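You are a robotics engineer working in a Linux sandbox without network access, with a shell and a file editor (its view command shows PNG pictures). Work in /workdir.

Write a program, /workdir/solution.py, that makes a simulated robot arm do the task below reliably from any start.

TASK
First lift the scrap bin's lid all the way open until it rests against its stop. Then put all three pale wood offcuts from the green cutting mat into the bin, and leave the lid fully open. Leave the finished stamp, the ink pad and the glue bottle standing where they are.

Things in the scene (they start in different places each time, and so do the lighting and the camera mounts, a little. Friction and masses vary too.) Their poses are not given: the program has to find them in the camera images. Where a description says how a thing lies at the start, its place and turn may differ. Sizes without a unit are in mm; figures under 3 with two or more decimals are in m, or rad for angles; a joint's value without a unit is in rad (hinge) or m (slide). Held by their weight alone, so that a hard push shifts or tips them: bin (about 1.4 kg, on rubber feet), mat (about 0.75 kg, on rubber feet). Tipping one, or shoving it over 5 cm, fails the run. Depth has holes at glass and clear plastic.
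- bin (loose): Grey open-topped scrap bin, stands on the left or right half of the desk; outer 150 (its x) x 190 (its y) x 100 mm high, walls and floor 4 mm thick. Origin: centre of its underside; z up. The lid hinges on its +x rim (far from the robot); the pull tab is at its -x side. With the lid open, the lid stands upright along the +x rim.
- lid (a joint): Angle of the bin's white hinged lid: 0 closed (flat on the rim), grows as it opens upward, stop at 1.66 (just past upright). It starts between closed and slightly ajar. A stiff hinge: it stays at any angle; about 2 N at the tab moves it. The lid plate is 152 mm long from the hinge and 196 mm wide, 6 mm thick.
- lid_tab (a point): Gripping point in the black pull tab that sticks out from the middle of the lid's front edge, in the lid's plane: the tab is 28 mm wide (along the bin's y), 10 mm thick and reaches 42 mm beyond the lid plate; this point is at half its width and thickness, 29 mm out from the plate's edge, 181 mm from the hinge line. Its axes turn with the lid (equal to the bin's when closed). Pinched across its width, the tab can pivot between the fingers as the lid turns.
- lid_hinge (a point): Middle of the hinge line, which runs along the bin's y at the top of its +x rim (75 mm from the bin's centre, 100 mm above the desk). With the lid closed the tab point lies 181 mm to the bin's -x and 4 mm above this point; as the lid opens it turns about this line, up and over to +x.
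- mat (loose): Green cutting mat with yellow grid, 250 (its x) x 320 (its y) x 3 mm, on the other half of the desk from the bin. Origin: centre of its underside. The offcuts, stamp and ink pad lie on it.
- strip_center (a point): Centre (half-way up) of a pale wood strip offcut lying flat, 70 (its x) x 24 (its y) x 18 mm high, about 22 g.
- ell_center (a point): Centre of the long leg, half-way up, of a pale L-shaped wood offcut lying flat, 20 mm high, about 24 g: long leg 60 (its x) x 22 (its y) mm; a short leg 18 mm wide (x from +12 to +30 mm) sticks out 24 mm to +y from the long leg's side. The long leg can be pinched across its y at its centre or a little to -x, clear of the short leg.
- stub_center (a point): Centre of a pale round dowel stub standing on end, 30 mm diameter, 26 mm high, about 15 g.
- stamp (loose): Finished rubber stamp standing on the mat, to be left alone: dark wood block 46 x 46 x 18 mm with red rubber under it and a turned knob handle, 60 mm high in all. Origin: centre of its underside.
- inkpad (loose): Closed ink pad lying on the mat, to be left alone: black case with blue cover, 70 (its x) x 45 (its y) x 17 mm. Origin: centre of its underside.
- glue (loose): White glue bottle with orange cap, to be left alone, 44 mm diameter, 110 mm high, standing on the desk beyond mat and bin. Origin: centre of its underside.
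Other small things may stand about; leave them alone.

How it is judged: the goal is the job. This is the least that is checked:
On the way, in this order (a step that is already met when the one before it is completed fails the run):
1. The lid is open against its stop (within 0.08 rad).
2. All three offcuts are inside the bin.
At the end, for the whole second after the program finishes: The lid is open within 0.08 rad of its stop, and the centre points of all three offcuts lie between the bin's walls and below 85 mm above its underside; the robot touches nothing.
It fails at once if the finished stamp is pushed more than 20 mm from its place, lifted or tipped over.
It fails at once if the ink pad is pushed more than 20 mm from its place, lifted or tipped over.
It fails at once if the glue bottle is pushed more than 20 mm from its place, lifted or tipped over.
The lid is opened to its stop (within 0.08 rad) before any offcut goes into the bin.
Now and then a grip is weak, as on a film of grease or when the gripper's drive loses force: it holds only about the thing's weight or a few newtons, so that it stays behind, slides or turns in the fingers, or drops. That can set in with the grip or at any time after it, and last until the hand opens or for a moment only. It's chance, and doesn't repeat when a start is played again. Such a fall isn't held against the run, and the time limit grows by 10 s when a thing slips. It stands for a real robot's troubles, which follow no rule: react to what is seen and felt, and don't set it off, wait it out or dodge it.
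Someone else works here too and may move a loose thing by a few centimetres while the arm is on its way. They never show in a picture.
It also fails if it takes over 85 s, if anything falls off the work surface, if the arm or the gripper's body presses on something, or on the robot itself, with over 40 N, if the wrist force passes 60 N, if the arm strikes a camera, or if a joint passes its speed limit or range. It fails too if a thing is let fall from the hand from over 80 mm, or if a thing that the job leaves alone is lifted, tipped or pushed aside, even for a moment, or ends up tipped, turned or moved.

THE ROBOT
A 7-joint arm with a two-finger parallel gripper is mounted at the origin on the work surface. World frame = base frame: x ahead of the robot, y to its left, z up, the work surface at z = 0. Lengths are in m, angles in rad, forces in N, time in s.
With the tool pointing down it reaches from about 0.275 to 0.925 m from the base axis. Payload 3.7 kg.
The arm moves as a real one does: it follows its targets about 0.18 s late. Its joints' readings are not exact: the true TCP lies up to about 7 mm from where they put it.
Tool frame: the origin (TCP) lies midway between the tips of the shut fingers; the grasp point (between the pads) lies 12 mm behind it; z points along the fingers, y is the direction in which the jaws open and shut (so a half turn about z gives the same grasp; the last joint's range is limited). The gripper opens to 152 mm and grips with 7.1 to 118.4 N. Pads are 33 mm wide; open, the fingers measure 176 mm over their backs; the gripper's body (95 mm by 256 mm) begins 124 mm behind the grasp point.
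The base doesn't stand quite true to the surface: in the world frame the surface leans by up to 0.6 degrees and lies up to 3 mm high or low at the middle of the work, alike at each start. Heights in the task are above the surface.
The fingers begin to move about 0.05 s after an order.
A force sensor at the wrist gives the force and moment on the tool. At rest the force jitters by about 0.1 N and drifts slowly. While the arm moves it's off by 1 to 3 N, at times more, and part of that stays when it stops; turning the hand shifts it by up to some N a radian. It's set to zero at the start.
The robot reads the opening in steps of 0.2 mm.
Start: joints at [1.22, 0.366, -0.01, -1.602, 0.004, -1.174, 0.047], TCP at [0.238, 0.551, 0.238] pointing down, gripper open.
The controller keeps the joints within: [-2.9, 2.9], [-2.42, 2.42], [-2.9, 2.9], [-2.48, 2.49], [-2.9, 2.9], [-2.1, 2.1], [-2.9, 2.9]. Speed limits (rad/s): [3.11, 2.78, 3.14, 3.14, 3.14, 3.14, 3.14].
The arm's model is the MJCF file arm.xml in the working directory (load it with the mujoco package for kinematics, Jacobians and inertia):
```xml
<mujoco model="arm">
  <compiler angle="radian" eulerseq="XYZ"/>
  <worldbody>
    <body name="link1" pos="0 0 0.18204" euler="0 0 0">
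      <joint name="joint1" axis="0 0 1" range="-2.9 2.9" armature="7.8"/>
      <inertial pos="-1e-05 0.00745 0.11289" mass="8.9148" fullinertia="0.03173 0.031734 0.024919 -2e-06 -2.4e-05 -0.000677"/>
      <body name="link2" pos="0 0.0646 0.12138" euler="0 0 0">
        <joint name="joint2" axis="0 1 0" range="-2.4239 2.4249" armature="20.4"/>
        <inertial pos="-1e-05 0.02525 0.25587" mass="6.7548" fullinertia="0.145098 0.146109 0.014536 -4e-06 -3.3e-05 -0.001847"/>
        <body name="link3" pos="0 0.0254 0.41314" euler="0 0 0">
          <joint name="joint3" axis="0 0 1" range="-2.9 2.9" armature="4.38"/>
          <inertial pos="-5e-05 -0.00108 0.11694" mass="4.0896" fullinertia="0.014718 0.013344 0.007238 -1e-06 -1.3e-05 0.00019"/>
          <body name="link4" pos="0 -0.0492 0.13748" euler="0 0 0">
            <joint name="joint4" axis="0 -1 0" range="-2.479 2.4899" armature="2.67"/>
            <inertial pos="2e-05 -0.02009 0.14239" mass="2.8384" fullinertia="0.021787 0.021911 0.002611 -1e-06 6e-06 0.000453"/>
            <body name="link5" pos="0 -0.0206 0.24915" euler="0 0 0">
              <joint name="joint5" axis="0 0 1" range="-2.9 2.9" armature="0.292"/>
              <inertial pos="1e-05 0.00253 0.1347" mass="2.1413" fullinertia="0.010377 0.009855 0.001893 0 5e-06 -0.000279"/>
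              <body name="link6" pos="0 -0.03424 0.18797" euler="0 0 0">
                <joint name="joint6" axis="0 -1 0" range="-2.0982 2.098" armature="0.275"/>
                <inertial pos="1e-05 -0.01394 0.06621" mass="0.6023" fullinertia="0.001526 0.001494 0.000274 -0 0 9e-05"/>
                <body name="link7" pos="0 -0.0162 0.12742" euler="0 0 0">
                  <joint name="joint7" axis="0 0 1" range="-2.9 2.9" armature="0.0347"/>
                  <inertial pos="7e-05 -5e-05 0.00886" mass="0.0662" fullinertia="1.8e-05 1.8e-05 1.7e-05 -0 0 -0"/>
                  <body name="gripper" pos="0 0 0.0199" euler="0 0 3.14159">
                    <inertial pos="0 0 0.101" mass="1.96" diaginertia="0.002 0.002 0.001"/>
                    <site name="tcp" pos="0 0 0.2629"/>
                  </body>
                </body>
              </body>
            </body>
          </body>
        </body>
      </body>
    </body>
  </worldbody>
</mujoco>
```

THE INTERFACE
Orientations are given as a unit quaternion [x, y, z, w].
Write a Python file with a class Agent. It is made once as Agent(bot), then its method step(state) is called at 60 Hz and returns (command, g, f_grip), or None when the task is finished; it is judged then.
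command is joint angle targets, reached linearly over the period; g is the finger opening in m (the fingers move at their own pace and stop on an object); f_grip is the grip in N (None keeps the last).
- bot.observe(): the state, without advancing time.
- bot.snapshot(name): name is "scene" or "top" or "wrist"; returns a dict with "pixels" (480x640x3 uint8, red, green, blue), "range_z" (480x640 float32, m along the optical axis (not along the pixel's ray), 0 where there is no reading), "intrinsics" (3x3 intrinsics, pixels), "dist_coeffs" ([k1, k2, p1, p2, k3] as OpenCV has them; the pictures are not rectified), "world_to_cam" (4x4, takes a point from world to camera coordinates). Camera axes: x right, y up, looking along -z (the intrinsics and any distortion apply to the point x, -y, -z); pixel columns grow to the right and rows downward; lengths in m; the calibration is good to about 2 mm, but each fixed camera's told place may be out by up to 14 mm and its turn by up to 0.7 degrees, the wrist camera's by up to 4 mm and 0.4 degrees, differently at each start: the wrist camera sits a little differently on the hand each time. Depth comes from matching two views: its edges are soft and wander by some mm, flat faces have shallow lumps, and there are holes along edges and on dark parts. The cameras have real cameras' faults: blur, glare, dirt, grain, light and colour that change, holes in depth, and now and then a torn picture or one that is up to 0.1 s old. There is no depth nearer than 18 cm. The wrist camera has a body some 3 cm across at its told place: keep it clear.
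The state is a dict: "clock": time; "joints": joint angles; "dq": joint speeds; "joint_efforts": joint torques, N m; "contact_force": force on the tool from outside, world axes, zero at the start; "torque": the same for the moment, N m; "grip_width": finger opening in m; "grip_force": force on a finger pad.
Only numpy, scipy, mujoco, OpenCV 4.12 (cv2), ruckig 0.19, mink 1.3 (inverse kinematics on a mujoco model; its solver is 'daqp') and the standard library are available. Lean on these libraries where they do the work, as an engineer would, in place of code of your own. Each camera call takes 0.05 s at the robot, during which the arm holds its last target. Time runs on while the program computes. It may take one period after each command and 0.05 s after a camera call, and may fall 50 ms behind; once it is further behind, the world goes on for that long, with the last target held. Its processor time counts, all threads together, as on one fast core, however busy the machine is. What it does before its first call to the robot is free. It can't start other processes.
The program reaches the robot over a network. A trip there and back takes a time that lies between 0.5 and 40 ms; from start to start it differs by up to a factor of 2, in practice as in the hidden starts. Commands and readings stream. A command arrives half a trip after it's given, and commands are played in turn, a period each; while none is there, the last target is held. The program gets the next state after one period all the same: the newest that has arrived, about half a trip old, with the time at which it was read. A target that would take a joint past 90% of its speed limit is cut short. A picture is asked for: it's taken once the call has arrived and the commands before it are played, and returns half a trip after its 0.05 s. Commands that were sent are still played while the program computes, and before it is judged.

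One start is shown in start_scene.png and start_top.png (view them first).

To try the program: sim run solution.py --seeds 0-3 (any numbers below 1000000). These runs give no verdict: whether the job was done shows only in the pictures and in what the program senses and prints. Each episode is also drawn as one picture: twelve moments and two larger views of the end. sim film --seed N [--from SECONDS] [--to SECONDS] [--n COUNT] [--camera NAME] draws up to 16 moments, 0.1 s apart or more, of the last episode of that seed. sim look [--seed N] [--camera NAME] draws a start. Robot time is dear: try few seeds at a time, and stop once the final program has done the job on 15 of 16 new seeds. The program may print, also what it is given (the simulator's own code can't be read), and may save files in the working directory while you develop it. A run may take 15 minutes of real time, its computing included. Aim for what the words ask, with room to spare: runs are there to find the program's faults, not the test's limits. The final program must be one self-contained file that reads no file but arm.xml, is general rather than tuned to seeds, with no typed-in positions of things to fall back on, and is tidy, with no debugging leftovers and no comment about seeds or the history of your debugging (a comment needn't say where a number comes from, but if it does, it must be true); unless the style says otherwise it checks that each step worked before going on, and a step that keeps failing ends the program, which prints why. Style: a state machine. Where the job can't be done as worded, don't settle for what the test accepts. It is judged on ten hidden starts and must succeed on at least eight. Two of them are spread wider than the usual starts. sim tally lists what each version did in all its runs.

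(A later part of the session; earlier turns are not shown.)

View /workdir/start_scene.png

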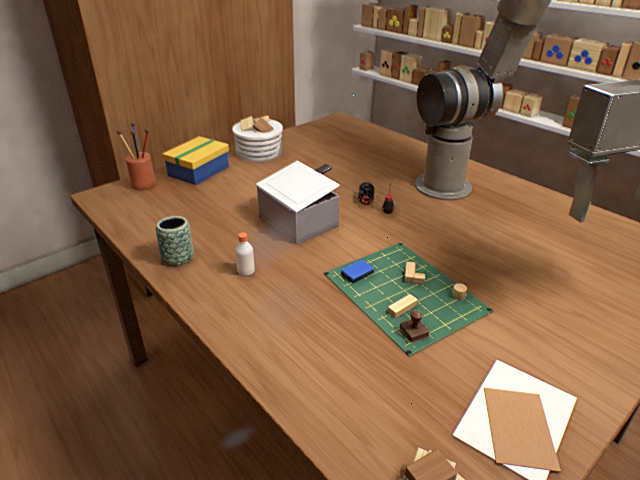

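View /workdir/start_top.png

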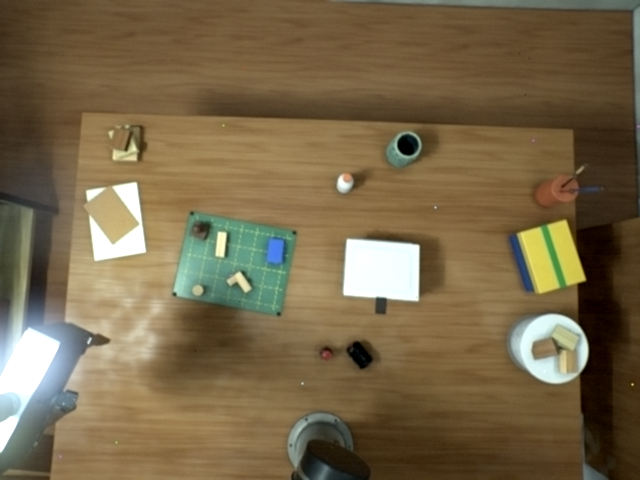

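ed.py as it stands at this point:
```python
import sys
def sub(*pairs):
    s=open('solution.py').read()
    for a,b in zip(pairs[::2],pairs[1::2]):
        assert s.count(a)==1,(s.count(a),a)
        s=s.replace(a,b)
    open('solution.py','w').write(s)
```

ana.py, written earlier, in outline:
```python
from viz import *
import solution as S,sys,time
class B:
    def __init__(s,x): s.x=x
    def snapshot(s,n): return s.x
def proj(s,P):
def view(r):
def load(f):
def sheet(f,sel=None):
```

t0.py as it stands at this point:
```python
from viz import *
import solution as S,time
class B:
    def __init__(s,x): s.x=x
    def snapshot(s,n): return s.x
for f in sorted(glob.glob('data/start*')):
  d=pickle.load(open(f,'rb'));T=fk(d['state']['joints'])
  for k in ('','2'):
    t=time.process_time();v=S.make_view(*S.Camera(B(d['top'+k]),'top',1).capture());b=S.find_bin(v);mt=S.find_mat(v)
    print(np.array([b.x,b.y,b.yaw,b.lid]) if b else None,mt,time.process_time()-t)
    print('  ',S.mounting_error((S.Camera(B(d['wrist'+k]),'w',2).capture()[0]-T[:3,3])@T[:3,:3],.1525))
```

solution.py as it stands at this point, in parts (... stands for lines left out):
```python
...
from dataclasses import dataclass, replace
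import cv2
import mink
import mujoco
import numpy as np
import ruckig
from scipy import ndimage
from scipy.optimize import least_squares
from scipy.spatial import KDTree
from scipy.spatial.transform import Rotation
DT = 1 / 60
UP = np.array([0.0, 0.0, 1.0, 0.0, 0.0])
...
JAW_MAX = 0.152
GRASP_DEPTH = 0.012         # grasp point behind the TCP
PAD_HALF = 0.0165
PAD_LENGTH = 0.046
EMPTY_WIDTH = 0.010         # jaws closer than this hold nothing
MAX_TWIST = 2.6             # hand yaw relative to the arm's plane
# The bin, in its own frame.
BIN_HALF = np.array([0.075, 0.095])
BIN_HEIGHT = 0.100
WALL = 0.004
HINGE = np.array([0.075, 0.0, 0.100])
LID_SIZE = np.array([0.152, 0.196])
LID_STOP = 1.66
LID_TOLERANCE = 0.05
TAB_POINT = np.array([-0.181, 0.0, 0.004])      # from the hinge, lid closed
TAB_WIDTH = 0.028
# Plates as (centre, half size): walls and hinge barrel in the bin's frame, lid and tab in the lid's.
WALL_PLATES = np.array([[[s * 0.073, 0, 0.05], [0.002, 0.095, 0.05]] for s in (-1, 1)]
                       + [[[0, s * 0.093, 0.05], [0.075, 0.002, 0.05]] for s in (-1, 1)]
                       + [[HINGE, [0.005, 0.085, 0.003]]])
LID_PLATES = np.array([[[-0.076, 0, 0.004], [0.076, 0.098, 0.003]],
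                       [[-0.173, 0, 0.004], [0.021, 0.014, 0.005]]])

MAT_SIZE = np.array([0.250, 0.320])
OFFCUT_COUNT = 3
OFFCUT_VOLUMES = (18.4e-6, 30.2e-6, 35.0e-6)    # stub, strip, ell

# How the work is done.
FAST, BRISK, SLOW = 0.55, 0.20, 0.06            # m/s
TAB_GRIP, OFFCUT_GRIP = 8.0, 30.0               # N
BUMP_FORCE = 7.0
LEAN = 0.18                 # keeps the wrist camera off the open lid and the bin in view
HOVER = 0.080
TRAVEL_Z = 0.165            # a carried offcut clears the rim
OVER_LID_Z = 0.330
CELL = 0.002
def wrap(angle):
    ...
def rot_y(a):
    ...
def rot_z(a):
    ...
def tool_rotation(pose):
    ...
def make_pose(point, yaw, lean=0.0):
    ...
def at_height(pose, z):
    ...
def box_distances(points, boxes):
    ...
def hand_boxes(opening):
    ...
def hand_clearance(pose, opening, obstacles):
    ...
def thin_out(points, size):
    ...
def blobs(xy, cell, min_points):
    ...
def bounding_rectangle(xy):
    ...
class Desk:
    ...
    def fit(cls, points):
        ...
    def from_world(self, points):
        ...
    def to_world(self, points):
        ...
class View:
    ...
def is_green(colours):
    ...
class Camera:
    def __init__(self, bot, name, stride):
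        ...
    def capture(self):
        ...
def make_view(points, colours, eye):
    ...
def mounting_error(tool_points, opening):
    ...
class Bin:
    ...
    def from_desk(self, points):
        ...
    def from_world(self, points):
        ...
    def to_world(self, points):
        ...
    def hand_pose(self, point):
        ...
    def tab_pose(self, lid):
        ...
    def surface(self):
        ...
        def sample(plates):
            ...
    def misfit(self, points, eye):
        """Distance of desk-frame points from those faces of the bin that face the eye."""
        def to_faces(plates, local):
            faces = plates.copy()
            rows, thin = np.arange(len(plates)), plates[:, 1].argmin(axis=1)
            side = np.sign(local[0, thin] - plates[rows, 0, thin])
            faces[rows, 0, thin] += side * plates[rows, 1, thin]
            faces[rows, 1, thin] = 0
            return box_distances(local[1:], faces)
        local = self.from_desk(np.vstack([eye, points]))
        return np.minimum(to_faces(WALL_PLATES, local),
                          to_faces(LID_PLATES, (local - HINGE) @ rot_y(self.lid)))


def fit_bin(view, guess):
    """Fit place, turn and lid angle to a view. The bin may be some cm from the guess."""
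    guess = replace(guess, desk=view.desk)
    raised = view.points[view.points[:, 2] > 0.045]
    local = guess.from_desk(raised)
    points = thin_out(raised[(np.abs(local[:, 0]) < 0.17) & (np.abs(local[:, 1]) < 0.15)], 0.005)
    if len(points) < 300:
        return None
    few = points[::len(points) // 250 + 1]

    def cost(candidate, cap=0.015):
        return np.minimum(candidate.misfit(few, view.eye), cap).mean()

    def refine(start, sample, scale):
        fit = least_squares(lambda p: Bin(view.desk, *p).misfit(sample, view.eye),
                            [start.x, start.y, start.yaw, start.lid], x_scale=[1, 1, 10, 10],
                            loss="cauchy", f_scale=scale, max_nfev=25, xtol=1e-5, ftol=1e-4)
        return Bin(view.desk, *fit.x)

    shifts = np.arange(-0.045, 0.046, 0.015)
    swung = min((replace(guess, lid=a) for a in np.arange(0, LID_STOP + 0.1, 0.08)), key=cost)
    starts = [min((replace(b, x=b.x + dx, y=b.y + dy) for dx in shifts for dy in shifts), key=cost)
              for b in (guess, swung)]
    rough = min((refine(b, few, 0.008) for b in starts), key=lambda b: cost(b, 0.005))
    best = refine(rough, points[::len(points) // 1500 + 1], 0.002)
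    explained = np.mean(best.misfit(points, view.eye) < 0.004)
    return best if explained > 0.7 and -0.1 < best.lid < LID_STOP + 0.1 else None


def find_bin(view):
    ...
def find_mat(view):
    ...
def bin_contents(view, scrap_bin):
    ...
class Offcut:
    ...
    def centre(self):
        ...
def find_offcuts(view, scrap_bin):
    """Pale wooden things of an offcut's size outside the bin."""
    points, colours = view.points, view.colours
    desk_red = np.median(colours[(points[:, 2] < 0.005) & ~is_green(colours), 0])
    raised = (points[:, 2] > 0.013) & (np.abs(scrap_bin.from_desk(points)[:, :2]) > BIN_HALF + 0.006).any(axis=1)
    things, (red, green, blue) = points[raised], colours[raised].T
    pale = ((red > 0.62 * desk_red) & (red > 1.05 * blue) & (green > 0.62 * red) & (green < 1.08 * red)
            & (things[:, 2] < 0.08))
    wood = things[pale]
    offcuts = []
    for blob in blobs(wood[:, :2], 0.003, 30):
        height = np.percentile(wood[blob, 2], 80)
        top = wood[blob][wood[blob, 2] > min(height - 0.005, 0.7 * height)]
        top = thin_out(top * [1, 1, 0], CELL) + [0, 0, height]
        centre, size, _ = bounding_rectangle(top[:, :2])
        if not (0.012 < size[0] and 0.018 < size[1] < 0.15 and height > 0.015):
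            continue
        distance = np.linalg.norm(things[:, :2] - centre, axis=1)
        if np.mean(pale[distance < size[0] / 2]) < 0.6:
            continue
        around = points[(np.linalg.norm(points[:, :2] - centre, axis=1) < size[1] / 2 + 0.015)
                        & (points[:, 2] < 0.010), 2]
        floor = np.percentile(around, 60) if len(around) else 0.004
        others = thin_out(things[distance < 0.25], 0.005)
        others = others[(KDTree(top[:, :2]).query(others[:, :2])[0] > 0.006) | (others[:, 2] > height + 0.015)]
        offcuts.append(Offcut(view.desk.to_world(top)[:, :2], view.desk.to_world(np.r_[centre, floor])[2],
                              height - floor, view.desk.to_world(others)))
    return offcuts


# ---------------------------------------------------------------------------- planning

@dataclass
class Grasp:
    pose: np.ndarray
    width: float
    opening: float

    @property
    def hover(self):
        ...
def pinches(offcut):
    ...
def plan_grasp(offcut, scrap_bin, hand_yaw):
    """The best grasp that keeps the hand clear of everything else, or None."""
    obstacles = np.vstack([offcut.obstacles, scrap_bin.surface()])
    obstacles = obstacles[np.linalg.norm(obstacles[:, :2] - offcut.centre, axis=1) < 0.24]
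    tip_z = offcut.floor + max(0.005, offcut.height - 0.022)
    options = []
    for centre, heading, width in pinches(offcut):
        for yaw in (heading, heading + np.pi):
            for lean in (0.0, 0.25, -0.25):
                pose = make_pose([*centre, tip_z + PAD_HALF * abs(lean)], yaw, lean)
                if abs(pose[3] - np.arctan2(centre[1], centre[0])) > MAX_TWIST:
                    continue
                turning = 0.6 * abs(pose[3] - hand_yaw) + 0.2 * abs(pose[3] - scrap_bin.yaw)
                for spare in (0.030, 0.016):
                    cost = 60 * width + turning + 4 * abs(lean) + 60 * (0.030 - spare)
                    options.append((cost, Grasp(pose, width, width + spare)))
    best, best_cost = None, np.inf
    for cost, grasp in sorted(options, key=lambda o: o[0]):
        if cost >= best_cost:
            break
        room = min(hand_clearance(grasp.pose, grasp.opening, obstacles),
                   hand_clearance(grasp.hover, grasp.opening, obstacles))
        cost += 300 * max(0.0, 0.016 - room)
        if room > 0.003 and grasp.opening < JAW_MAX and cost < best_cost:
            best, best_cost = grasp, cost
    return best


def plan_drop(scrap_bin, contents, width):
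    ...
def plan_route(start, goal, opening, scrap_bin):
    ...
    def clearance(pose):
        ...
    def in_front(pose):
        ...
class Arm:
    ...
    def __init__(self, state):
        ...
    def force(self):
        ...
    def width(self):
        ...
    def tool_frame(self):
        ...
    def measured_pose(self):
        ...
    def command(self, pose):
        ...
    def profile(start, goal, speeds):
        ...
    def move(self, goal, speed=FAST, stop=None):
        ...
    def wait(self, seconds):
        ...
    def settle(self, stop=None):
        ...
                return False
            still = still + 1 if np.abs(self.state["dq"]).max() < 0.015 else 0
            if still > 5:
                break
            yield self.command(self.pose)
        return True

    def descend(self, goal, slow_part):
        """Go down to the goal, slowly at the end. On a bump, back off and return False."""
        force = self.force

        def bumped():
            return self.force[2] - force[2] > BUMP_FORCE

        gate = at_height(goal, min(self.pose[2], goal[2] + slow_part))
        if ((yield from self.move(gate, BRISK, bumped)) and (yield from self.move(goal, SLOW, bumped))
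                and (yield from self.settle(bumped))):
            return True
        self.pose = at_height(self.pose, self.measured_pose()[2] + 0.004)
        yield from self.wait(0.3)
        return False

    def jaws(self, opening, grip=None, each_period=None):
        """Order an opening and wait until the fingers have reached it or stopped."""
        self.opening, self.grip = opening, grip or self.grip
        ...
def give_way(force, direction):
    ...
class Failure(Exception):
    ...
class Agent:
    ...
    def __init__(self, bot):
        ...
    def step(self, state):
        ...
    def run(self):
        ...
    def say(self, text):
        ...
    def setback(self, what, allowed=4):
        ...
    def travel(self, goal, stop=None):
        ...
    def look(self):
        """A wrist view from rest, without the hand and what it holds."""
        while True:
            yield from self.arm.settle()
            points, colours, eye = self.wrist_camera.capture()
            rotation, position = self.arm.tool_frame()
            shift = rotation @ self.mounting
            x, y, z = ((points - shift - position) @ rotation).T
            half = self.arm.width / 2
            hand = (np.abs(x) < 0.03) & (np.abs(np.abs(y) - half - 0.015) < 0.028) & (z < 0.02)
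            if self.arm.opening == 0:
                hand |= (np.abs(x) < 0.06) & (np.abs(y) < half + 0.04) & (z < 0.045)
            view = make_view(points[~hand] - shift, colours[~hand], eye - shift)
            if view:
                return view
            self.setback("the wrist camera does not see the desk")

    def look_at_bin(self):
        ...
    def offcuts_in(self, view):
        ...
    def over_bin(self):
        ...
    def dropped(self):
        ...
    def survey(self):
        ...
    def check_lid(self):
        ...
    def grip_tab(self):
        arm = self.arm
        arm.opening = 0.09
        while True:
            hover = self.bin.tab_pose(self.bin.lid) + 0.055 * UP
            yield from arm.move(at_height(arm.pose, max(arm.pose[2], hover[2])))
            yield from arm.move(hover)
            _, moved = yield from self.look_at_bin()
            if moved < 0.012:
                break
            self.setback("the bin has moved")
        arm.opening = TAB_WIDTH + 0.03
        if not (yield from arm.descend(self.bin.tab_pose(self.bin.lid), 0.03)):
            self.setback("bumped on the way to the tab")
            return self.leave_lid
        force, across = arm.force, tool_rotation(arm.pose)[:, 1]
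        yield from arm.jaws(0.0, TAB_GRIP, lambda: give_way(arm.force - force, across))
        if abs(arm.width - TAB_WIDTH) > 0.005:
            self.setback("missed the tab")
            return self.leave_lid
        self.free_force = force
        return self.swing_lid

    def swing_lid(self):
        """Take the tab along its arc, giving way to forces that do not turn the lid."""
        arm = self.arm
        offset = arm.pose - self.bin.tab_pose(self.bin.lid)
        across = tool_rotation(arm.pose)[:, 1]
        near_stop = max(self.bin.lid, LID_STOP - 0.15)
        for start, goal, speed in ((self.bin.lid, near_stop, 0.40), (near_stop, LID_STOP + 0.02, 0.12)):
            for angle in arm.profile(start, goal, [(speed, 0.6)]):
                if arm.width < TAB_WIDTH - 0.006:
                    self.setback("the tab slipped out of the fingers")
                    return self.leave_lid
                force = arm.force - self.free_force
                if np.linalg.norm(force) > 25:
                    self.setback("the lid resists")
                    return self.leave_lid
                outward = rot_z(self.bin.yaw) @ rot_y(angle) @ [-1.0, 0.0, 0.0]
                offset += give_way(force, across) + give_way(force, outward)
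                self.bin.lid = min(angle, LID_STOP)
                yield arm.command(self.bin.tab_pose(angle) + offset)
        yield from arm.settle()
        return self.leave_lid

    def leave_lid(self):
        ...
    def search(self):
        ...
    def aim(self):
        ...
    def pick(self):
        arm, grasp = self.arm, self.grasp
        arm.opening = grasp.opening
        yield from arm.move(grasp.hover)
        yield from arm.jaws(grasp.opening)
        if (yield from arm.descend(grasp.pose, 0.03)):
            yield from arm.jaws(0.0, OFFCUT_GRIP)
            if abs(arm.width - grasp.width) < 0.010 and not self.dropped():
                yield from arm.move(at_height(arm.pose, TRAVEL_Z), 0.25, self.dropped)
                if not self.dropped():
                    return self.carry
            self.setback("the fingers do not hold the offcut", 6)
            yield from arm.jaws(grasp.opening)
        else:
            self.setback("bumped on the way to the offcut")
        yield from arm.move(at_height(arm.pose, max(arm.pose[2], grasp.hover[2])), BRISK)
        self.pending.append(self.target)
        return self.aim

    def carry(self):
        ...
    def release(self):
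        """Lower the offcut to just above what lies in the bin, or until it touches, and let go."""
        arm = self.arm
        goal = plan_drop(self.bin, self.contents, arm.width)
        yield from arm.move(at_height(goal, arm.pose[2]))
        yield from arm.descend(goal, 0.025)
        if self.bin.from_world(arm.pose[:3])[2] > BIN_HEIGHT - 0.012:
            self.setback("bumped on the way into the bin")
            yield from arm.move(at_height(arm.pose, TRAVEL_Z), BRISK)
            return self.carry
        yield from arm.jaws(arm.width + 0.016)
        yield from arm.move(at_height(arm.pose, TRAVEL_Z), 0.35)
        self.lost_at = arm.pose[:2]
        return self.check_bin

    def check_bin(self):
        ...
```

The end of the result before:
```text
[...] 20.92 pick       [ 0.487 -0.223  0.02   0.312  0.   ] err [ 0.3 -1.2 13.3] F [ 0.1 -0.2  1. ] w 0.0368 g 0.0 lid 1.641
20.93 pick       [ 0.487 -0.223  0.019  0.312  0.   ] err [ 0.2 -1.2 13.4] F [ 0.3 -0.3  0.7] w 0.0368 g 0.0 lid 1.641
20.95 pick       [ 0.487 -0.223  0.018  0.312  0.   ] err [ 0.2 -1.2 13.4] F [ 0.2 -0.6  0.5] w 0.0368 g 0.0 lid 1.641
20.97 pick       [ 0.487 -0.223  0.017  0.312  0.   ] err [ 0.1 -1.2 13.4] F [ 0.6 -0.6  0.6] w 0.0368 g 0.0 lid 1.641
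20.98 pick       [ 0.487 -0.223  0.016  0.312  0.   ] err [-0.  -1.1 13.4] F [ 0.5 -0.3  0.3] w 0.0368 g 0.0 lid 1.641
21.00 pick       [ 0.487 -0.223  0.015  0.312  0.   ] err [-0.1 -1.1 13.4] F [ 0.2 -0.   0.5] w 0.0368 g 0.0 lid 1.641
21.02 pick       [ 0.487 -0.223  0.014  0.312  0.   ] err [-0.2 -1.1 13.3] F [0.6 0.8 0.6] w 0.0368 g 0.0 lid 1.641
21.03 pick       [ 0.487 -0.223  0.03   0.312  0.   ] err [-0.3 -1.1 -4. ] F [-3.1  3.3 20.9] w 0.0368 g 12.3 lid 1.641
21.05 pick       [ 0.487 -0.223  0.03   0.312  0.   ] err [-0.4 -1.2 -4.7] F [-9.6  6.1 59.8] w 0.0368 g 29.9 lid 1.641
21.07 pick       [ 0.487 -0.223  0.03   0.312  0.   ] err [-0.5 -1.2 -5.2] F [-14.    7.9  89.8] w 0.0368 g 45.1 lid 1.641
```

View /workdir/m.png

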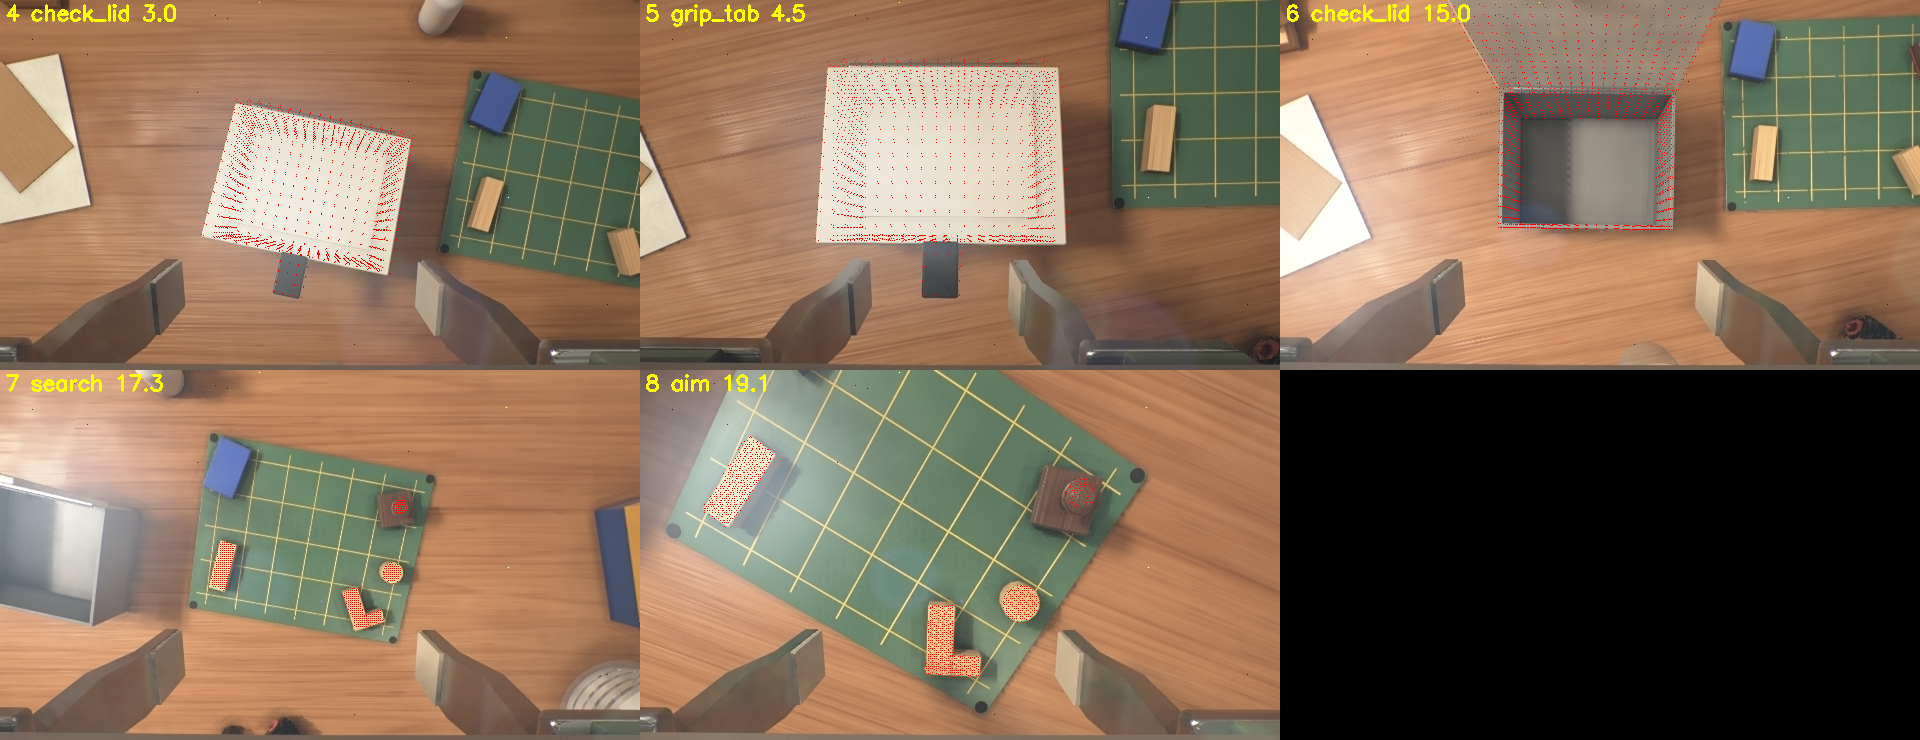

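```bash
cd /workdir; export OPENBLAS_NUM_THREADS=1; cat > e2.py <<'E'
from ed import sub
sub(
'''                          to_faces(LID_PLATES, (local - HINGE) @ rot_y(self.lid)))
''','''                          to_faces(LID_PLATES, (local - HINGE) @ rot_y(self.lid)))

    def hides(self, points, eye):
        """How far inside the lid's outline the lines of sight to desk-frame points pass."""
        local = (self.from_desk(np.vstack([eye, points])) - HINGE) @ rot_y(self.lid) - [0, 0, TAB_POINT[2]]
        rays = local[1:] - local[0]
        share = -local[0, 2] / np.where(np.abs(rays[:, 2]) < 1e-6, 1e-6, rays[:, 2])
        crossing = (local[0] + np.clip(share, 0, 1)[:, None] * rays)[:, None, :2]
        inside = (LID_PLATES[:, 1, :2] - np.abs(crossing - LID_PLATES[:, 0, :2])).min(axis=2).max(axis=1)
        return np.where((share > 0) & (share < 1), inside, -1.0)
''',
'''    few = points[::len(points) // 250 + 1]
''','''    few = points[::len(points) // 250 + 1]
    ground = view.points[view.points[:, 2] < 0.01][::3]
''',
'''        fit = least_squares(lambda p: Bin(view.desk, *p).misfit(sample, view.eye),
                            [start.x, start.y, start.yaw, start.lid], x_scale=[1, 1, 10, 10],
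''','''        beside = ground[start.hides(ground, view.eye) > -0.008]
        beside = beside[::4 * len(beside) // len(sample) + 1]

        def residuals(parameters):
            candidate = Bin(view.desk, *parameters)
            return np.r_[candidate.misfit(sample, view.eye), np.maximum(candidate.hides(beside, view.eye), 0)]

        fit = least_squares(residuals, [start.x, start.y, start.yaw, start.lid], x_scale=[1, 1, 10, 10],
''',
'''    desk_red = np.median(colours[(points[:, 2] < 0.005) & ~is_green(colours), 0])
''','''    desk_green = np.median(colours[(points[:, 2] < 0.005) & ~is_green(colours), 1])
''',
'''((red > 0.62 * desk_red) & (red > 1.05 * blue)''','''((green > 0.75 * desk_green) & (red > 1.05 * blue)''',
'''        if np.mean(pale[distance < size[0] / 2]) < 0.6:
            continue
''','''        under_knob = (things[distance < 0.03, 2] > 0.045).any()
        if under_knob and np.median(green[pale][blob]) < 1.2 * desk_green:
            continue        # the stamp: glare can lighten it, but not beyond the desk's brightness
''',
'np.percentile(around, 60)','np.percentile(around, 70)',
'''

# ---------------------------------------------------------------------------- planning
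''','''

def still_there(offcut, view):
    """Whether a view shows the offcut's top, and no bare floor, within its outline."""
    points = view.desk.to_world(view.points)
    points = points[np.linalg.norm(points[:, :2] - offcut.centre, axis=1) < 0.06]
    covered = KDTree(offcut.outline).query_ball_point(points[:, :2], 0.005, return_length=True) >= 14
    rise = (points[covered, 2] - offcut.floor) / offcut.height
    return np.sum(rise > 0.7) > 30 and np.mean(rise < 0.4) < 0.08


# ---------------------------------------------------------------------------- planning
''',
'max(0.005, offcut.height - 0.022)','max(0.0065, offcut.height - 0.022)',
'for spare in (0.030, 0.016):','for spare in (0.050, 0.032, 0.016):',
'60 * (0.030 - spare)','0.012 / spare',
'8.0, 30.0 ','7.5, 14.0 ',
'''    def descend(self, goal, slow_part):
        """Go down to the goal, slowly at the end. On a bump, back off and return False."""''','''    def descend(self, goal, speed):
        """Go down to the goal. On a bump, back off and return False."""''',
'''        gate = at_height(goal, min(self.pose[2], goal[2] + slow_part))
        if ((yield from self.move(gate, BRISK, bumped)) and (yield from self.move(goal, SLOW, bumped))
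                and (yield from self.settle(bumped))):
            return True
        self.pose = at_height(self.pose, self.measured_pose()[2] + 0.004)
''','''        if (yield from self.move(goal, speed, bumped)) and (yield from self.settle(bumped)):
            return True
        self.pose = at_height(self.pose, self.measured_pose()[2] + 0.008)
''',
'''(np.abs(np.abs(y) - half - 0.015) < 0.028) & (z < 0.02)''','''(np.abs(y) > half - 0.005) & (np.abs(y) < half + 0.045) & (z < 0.015)''',
'''        arm = self.arm
        arm.opening = 0.09
        while True:
            hover = self.bin.tab_pose(self.bin.lid) + 0.055 * UP
            yield from arm.move(at_height(arm.pose, max(arm.pose[2], hover[2])))
            yield from arm.move(hover)
            _, moved = yield from self.look_at_bin()
            if moved < 0.012:
                break
            self.setback("the bin has moved")
        arm.opening = TAB_WIDTH + 0.03
        if not (yield from arm.descend(self.bin.tab_pose(self.bin.lid), 0.03)):
            self.setback("bumped on the way to the tab")
            return self.leave_lid
''','''        """Straddle the tab, measuring the bin again just above it and before closing."""
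        arm = self.arm
        arm.opening = 0.11
        hover = self.bin.tab_pose(self.bin.lid) + 0.030 * UP
        yield from arm.move(at_height(arm.pose, max(arm.pose[2], hover[2])), BRISK)
        yield from arm.move(at_height(hover, min(arm.pose[2], hover[2] + 0.02)), BRISK)
        yield from arm.move(hover, BRISK)
        _, moved = yield from self.look_at_bin()
        if moved < 0.008:
            if not (yield from arm.descend(self.bin.tab_pose(self.bin.lid), SLOW)):
                self.setback("bumped on the way to the tab")
                return self.leave_lid
            _, moved = yield from self.look_at_bin()
        if moved >= 0.008:
            self.setback("the bin has moved", 6)
            return self.grip_tab
''',
'LID_STOP + 0.02, 0.12','LID_STOP + 0.025, 0.15',
'LID_TOLERANCE = 0.05','LID_TOLERANCE = 0.035',
'''        arm, grasp = self.arm, self.grasp
        arm.opening = grasp.opening
        yield from arm.move(grasp.hover)
        yield from arm.jaws(grasp.opening)
        if (yield from arm.descend(grasp.pose, 0.03)):
            yield from arm.jaws(0.0, OFFCUT_GRIP)
            if abs(arm.width - grasp.width) < 0.010 and not self.dropped():
                yield from arm.move(at_height(arm.pose, TRAVEL_Z), 0.25, self.dropped)
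                if not self.dropped():
                    return self.carry
            self.setback("the fingers do not hold the offcut", 6)
            yield from arm.jaws(grasp.opening)
        else:
            self.setback("bumped on the way to the offcut")
        yield from arm.move(at_height(arm.pose, max(arm.pose[2], grasp.hover[2])), BRISK)
        self.pending.append(self.target)
        return self.aim
''','''        """Stop just above the offcut for a last look, then go down, grip it and lift it."""
        arm, grasp, offcut = self.arm, self.grasp, self.target
        arm.opening = grasp.opening
        yield from arm.move(grasp.hover)
        yield from arm.jaws(grasp.opening)
        above = at_height(grasp.pose, offcut.floor + max(offcut.height, 0.026) + 0.008)
        if not (yield from arm.descend(above, BRISK)):
            self.setback("bumped on the way to the offcut")
        elif not still_there(offcut, (yield from self.look())):
            self.setback("the offcut has moved")
        elif not (yield from arm.descend(grasp.pose, SLOW)):
            self.setback("bumped on the way to the offcut")
        else:
            yield from arm.jaws(0.0, OFFCUT_GRIP)
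            if abs(arm.width - grasp.width) < 0.010 and not self.dropped():
                yield from arm.move(at_height(arm.pose, TRAVEL_Z), BRISK, self.dropped)
                if not self.dropped():
                    return self.carry
            self.setback("the fingers do not hold the offcut", 6)
            yield from arm.jaws(grasp.opening)
        yield from arm.move(at_height(arm.pose, max(arm.pose[2], grasp.hover[2])), BRISK)
        self.pending.append(offcut)
        return self.aim
''',
'''        yield from arm.descend(goal, 0.025)
''','''        yield from arm.descend(goal, BRISK)
''',
'0.55, 0.20, 0.06','0.55, 0.20, 0.07')
E
python e2.py; python ana.py 88955107 | grep -v carry; python ana.py 92178953; cat > t3.py <<'E'
from ana import *
T=[]
for f in sorted(glob.glob('data/start*')):
  d=pickle.load(open(f,'rb'));F=fk(d['state']['joints']);s=d['wrist']
  e=S.mounting_error((S.Camera(B(s),'w',2).capture()[0]-F[:3,3])@F[:3,:3],.1525)
  P=np.array([[x,y,z] for x in(-.0165,.0165) for y in (-.07625,.07625) for z in (0,-.046)])+e
  im=cv2.resize(bgr(s),None,fx=4,fy=4,interpolation=cv2.INTER_CUBIC)
  for p in proj(s,P@F[:3,:3].T+F[:3,3]): cv2.circle(im,tuple(int(x*4+1.5) for x in p),2,(0,0,255),-1)
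  T.append(np.hstack([im[1000:1400,500:800],im[1000:1400,1600:1900]]))
cv2.imwrite('m2.png',np.vstack([np.hstack(T[:2]),np.hstack(T[2:])]))
E
python t3.py
```

View /workdir/m2.png

```text
6 check_lid [ 0.588  -0.1076  0.2287  0.1887] vol 0.0 t 0.13 0.005134655380640682 [ 0.016 -0.001]
7 grip_tab [ 0.5866 -0.1084  0.2238  0.19  ] vol 0.0 t 0.14 0.005529739725143753 [ 0.0158 -0.0009]
8 check_lid [ 0.5785 -0.1094  0.2261  1.6565] vol 0.0 t 0.11 0.005506853813385724 [ 0.0159 -0.0015]
9 search offcut [0.5094 0.3953] [0.044  0.0605] h 0.0197 floor -0.0007
9 search offcut [0.5319 0.1987] [0.0242 0.0658] h 0.0181 floor -0.0008
9 search offcut [0.5748 0.3544] [0.0234 0.0294] h 0.0257 floor -0.0018
9 search offcut [0.7357 0.0087] [0.0279 0.0409] h 0.0722 floor -0.0069
10 aim offcut [0.5114 0.3902] [0.0365 0.0603] h 0.0200 floor -0.0000
10 aim offcut [0.5328 0.1978] [0.0231 0.0712] h 0.0180 floor -0.0002
10 aim offcut [0.5757 0.3524] [0.0274 0.0287] h 0.0260 floor -0.0010
11 aim offcut [0.5112 0.3907] [0.0338 0.0587] h 0.0200 floor 0.0001
11 aim offcut [0.5325 0.1976] [0.024  0.0724] h 0.0180 floor -0.0001
11 aim offcut [0.5758 0.3531] [0.0271 0.0291] h 0.0260 floor -0.0010
13 check_bin [ 0.5778 -0.1095  0.2256  1.657 ] vol 14.5 t 0.07 0.00700678282660877 [ 0.0165 -0.0025]
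14 aim offcut [0.5077 0.3952] [0.048  0.0619] h 0.0201 floor 0.0003
14 aim offcut [0.5314 0.1986] [0.0219 0.0718] h 0.0180 floor 0.0004
16 check_bin [ 0.5778 -0.1096  0.2256  1.6568] vol 44.5 t 0.12 0.006915736796578995 [ 0.0167 -0.0018]
17 aim offcut [0.509  0.3955] [0.0454 0.06  ] h 0.0202 floor -0.0003
19 check_bin [ 0.5778 -0.1096  0.2257  1.6567] vol 94.0 t 0.09 0.006938639752325492 [ 0.0167 -0.0019]
4 check_lid [ 0.5412  0.2216 -0.2003  0.193 ] vol 0.0 t 0.12 0.006752067603193324 [0.0151 0.0064]
5 grip_tab [ 0.5413  0.2205 -0.206   0.1938] vol 0.0 t 0.11 0.006725032898221766 [0.0148 0.0076]
6 check_lid [ 0.5529  0.2177 -0.2193  1.6412] vol 0.0 t 0.12 0.006669330115511278 [0.0138 0.0076]
7 search offcut [ 0.467  -0.2058] [0.0432 0.0612] h 0.0195 floor 0.0036
7 search offcut [ 0.5311 -0.0091] [0.0242 0.0685] h 0.0173 floor 0.0024
7 search offcut [ 0.5229 -0.2468] [0.0257 0.0267] h 0.0259 floor 0.0029
8 aim offcut [ 0.4644 -0.205 ] [0.0456 0.0605] h 0.0200 floor 0.0030
8 aim offcut [ 0.5294 -0.008 ] [0.0251 0.0702] h 0.0179 floor 0.0020
8 aim offcut [ 0.5212 -0.2461] [0.0277 0.0277] h 0.0259 floor 0.0025
```

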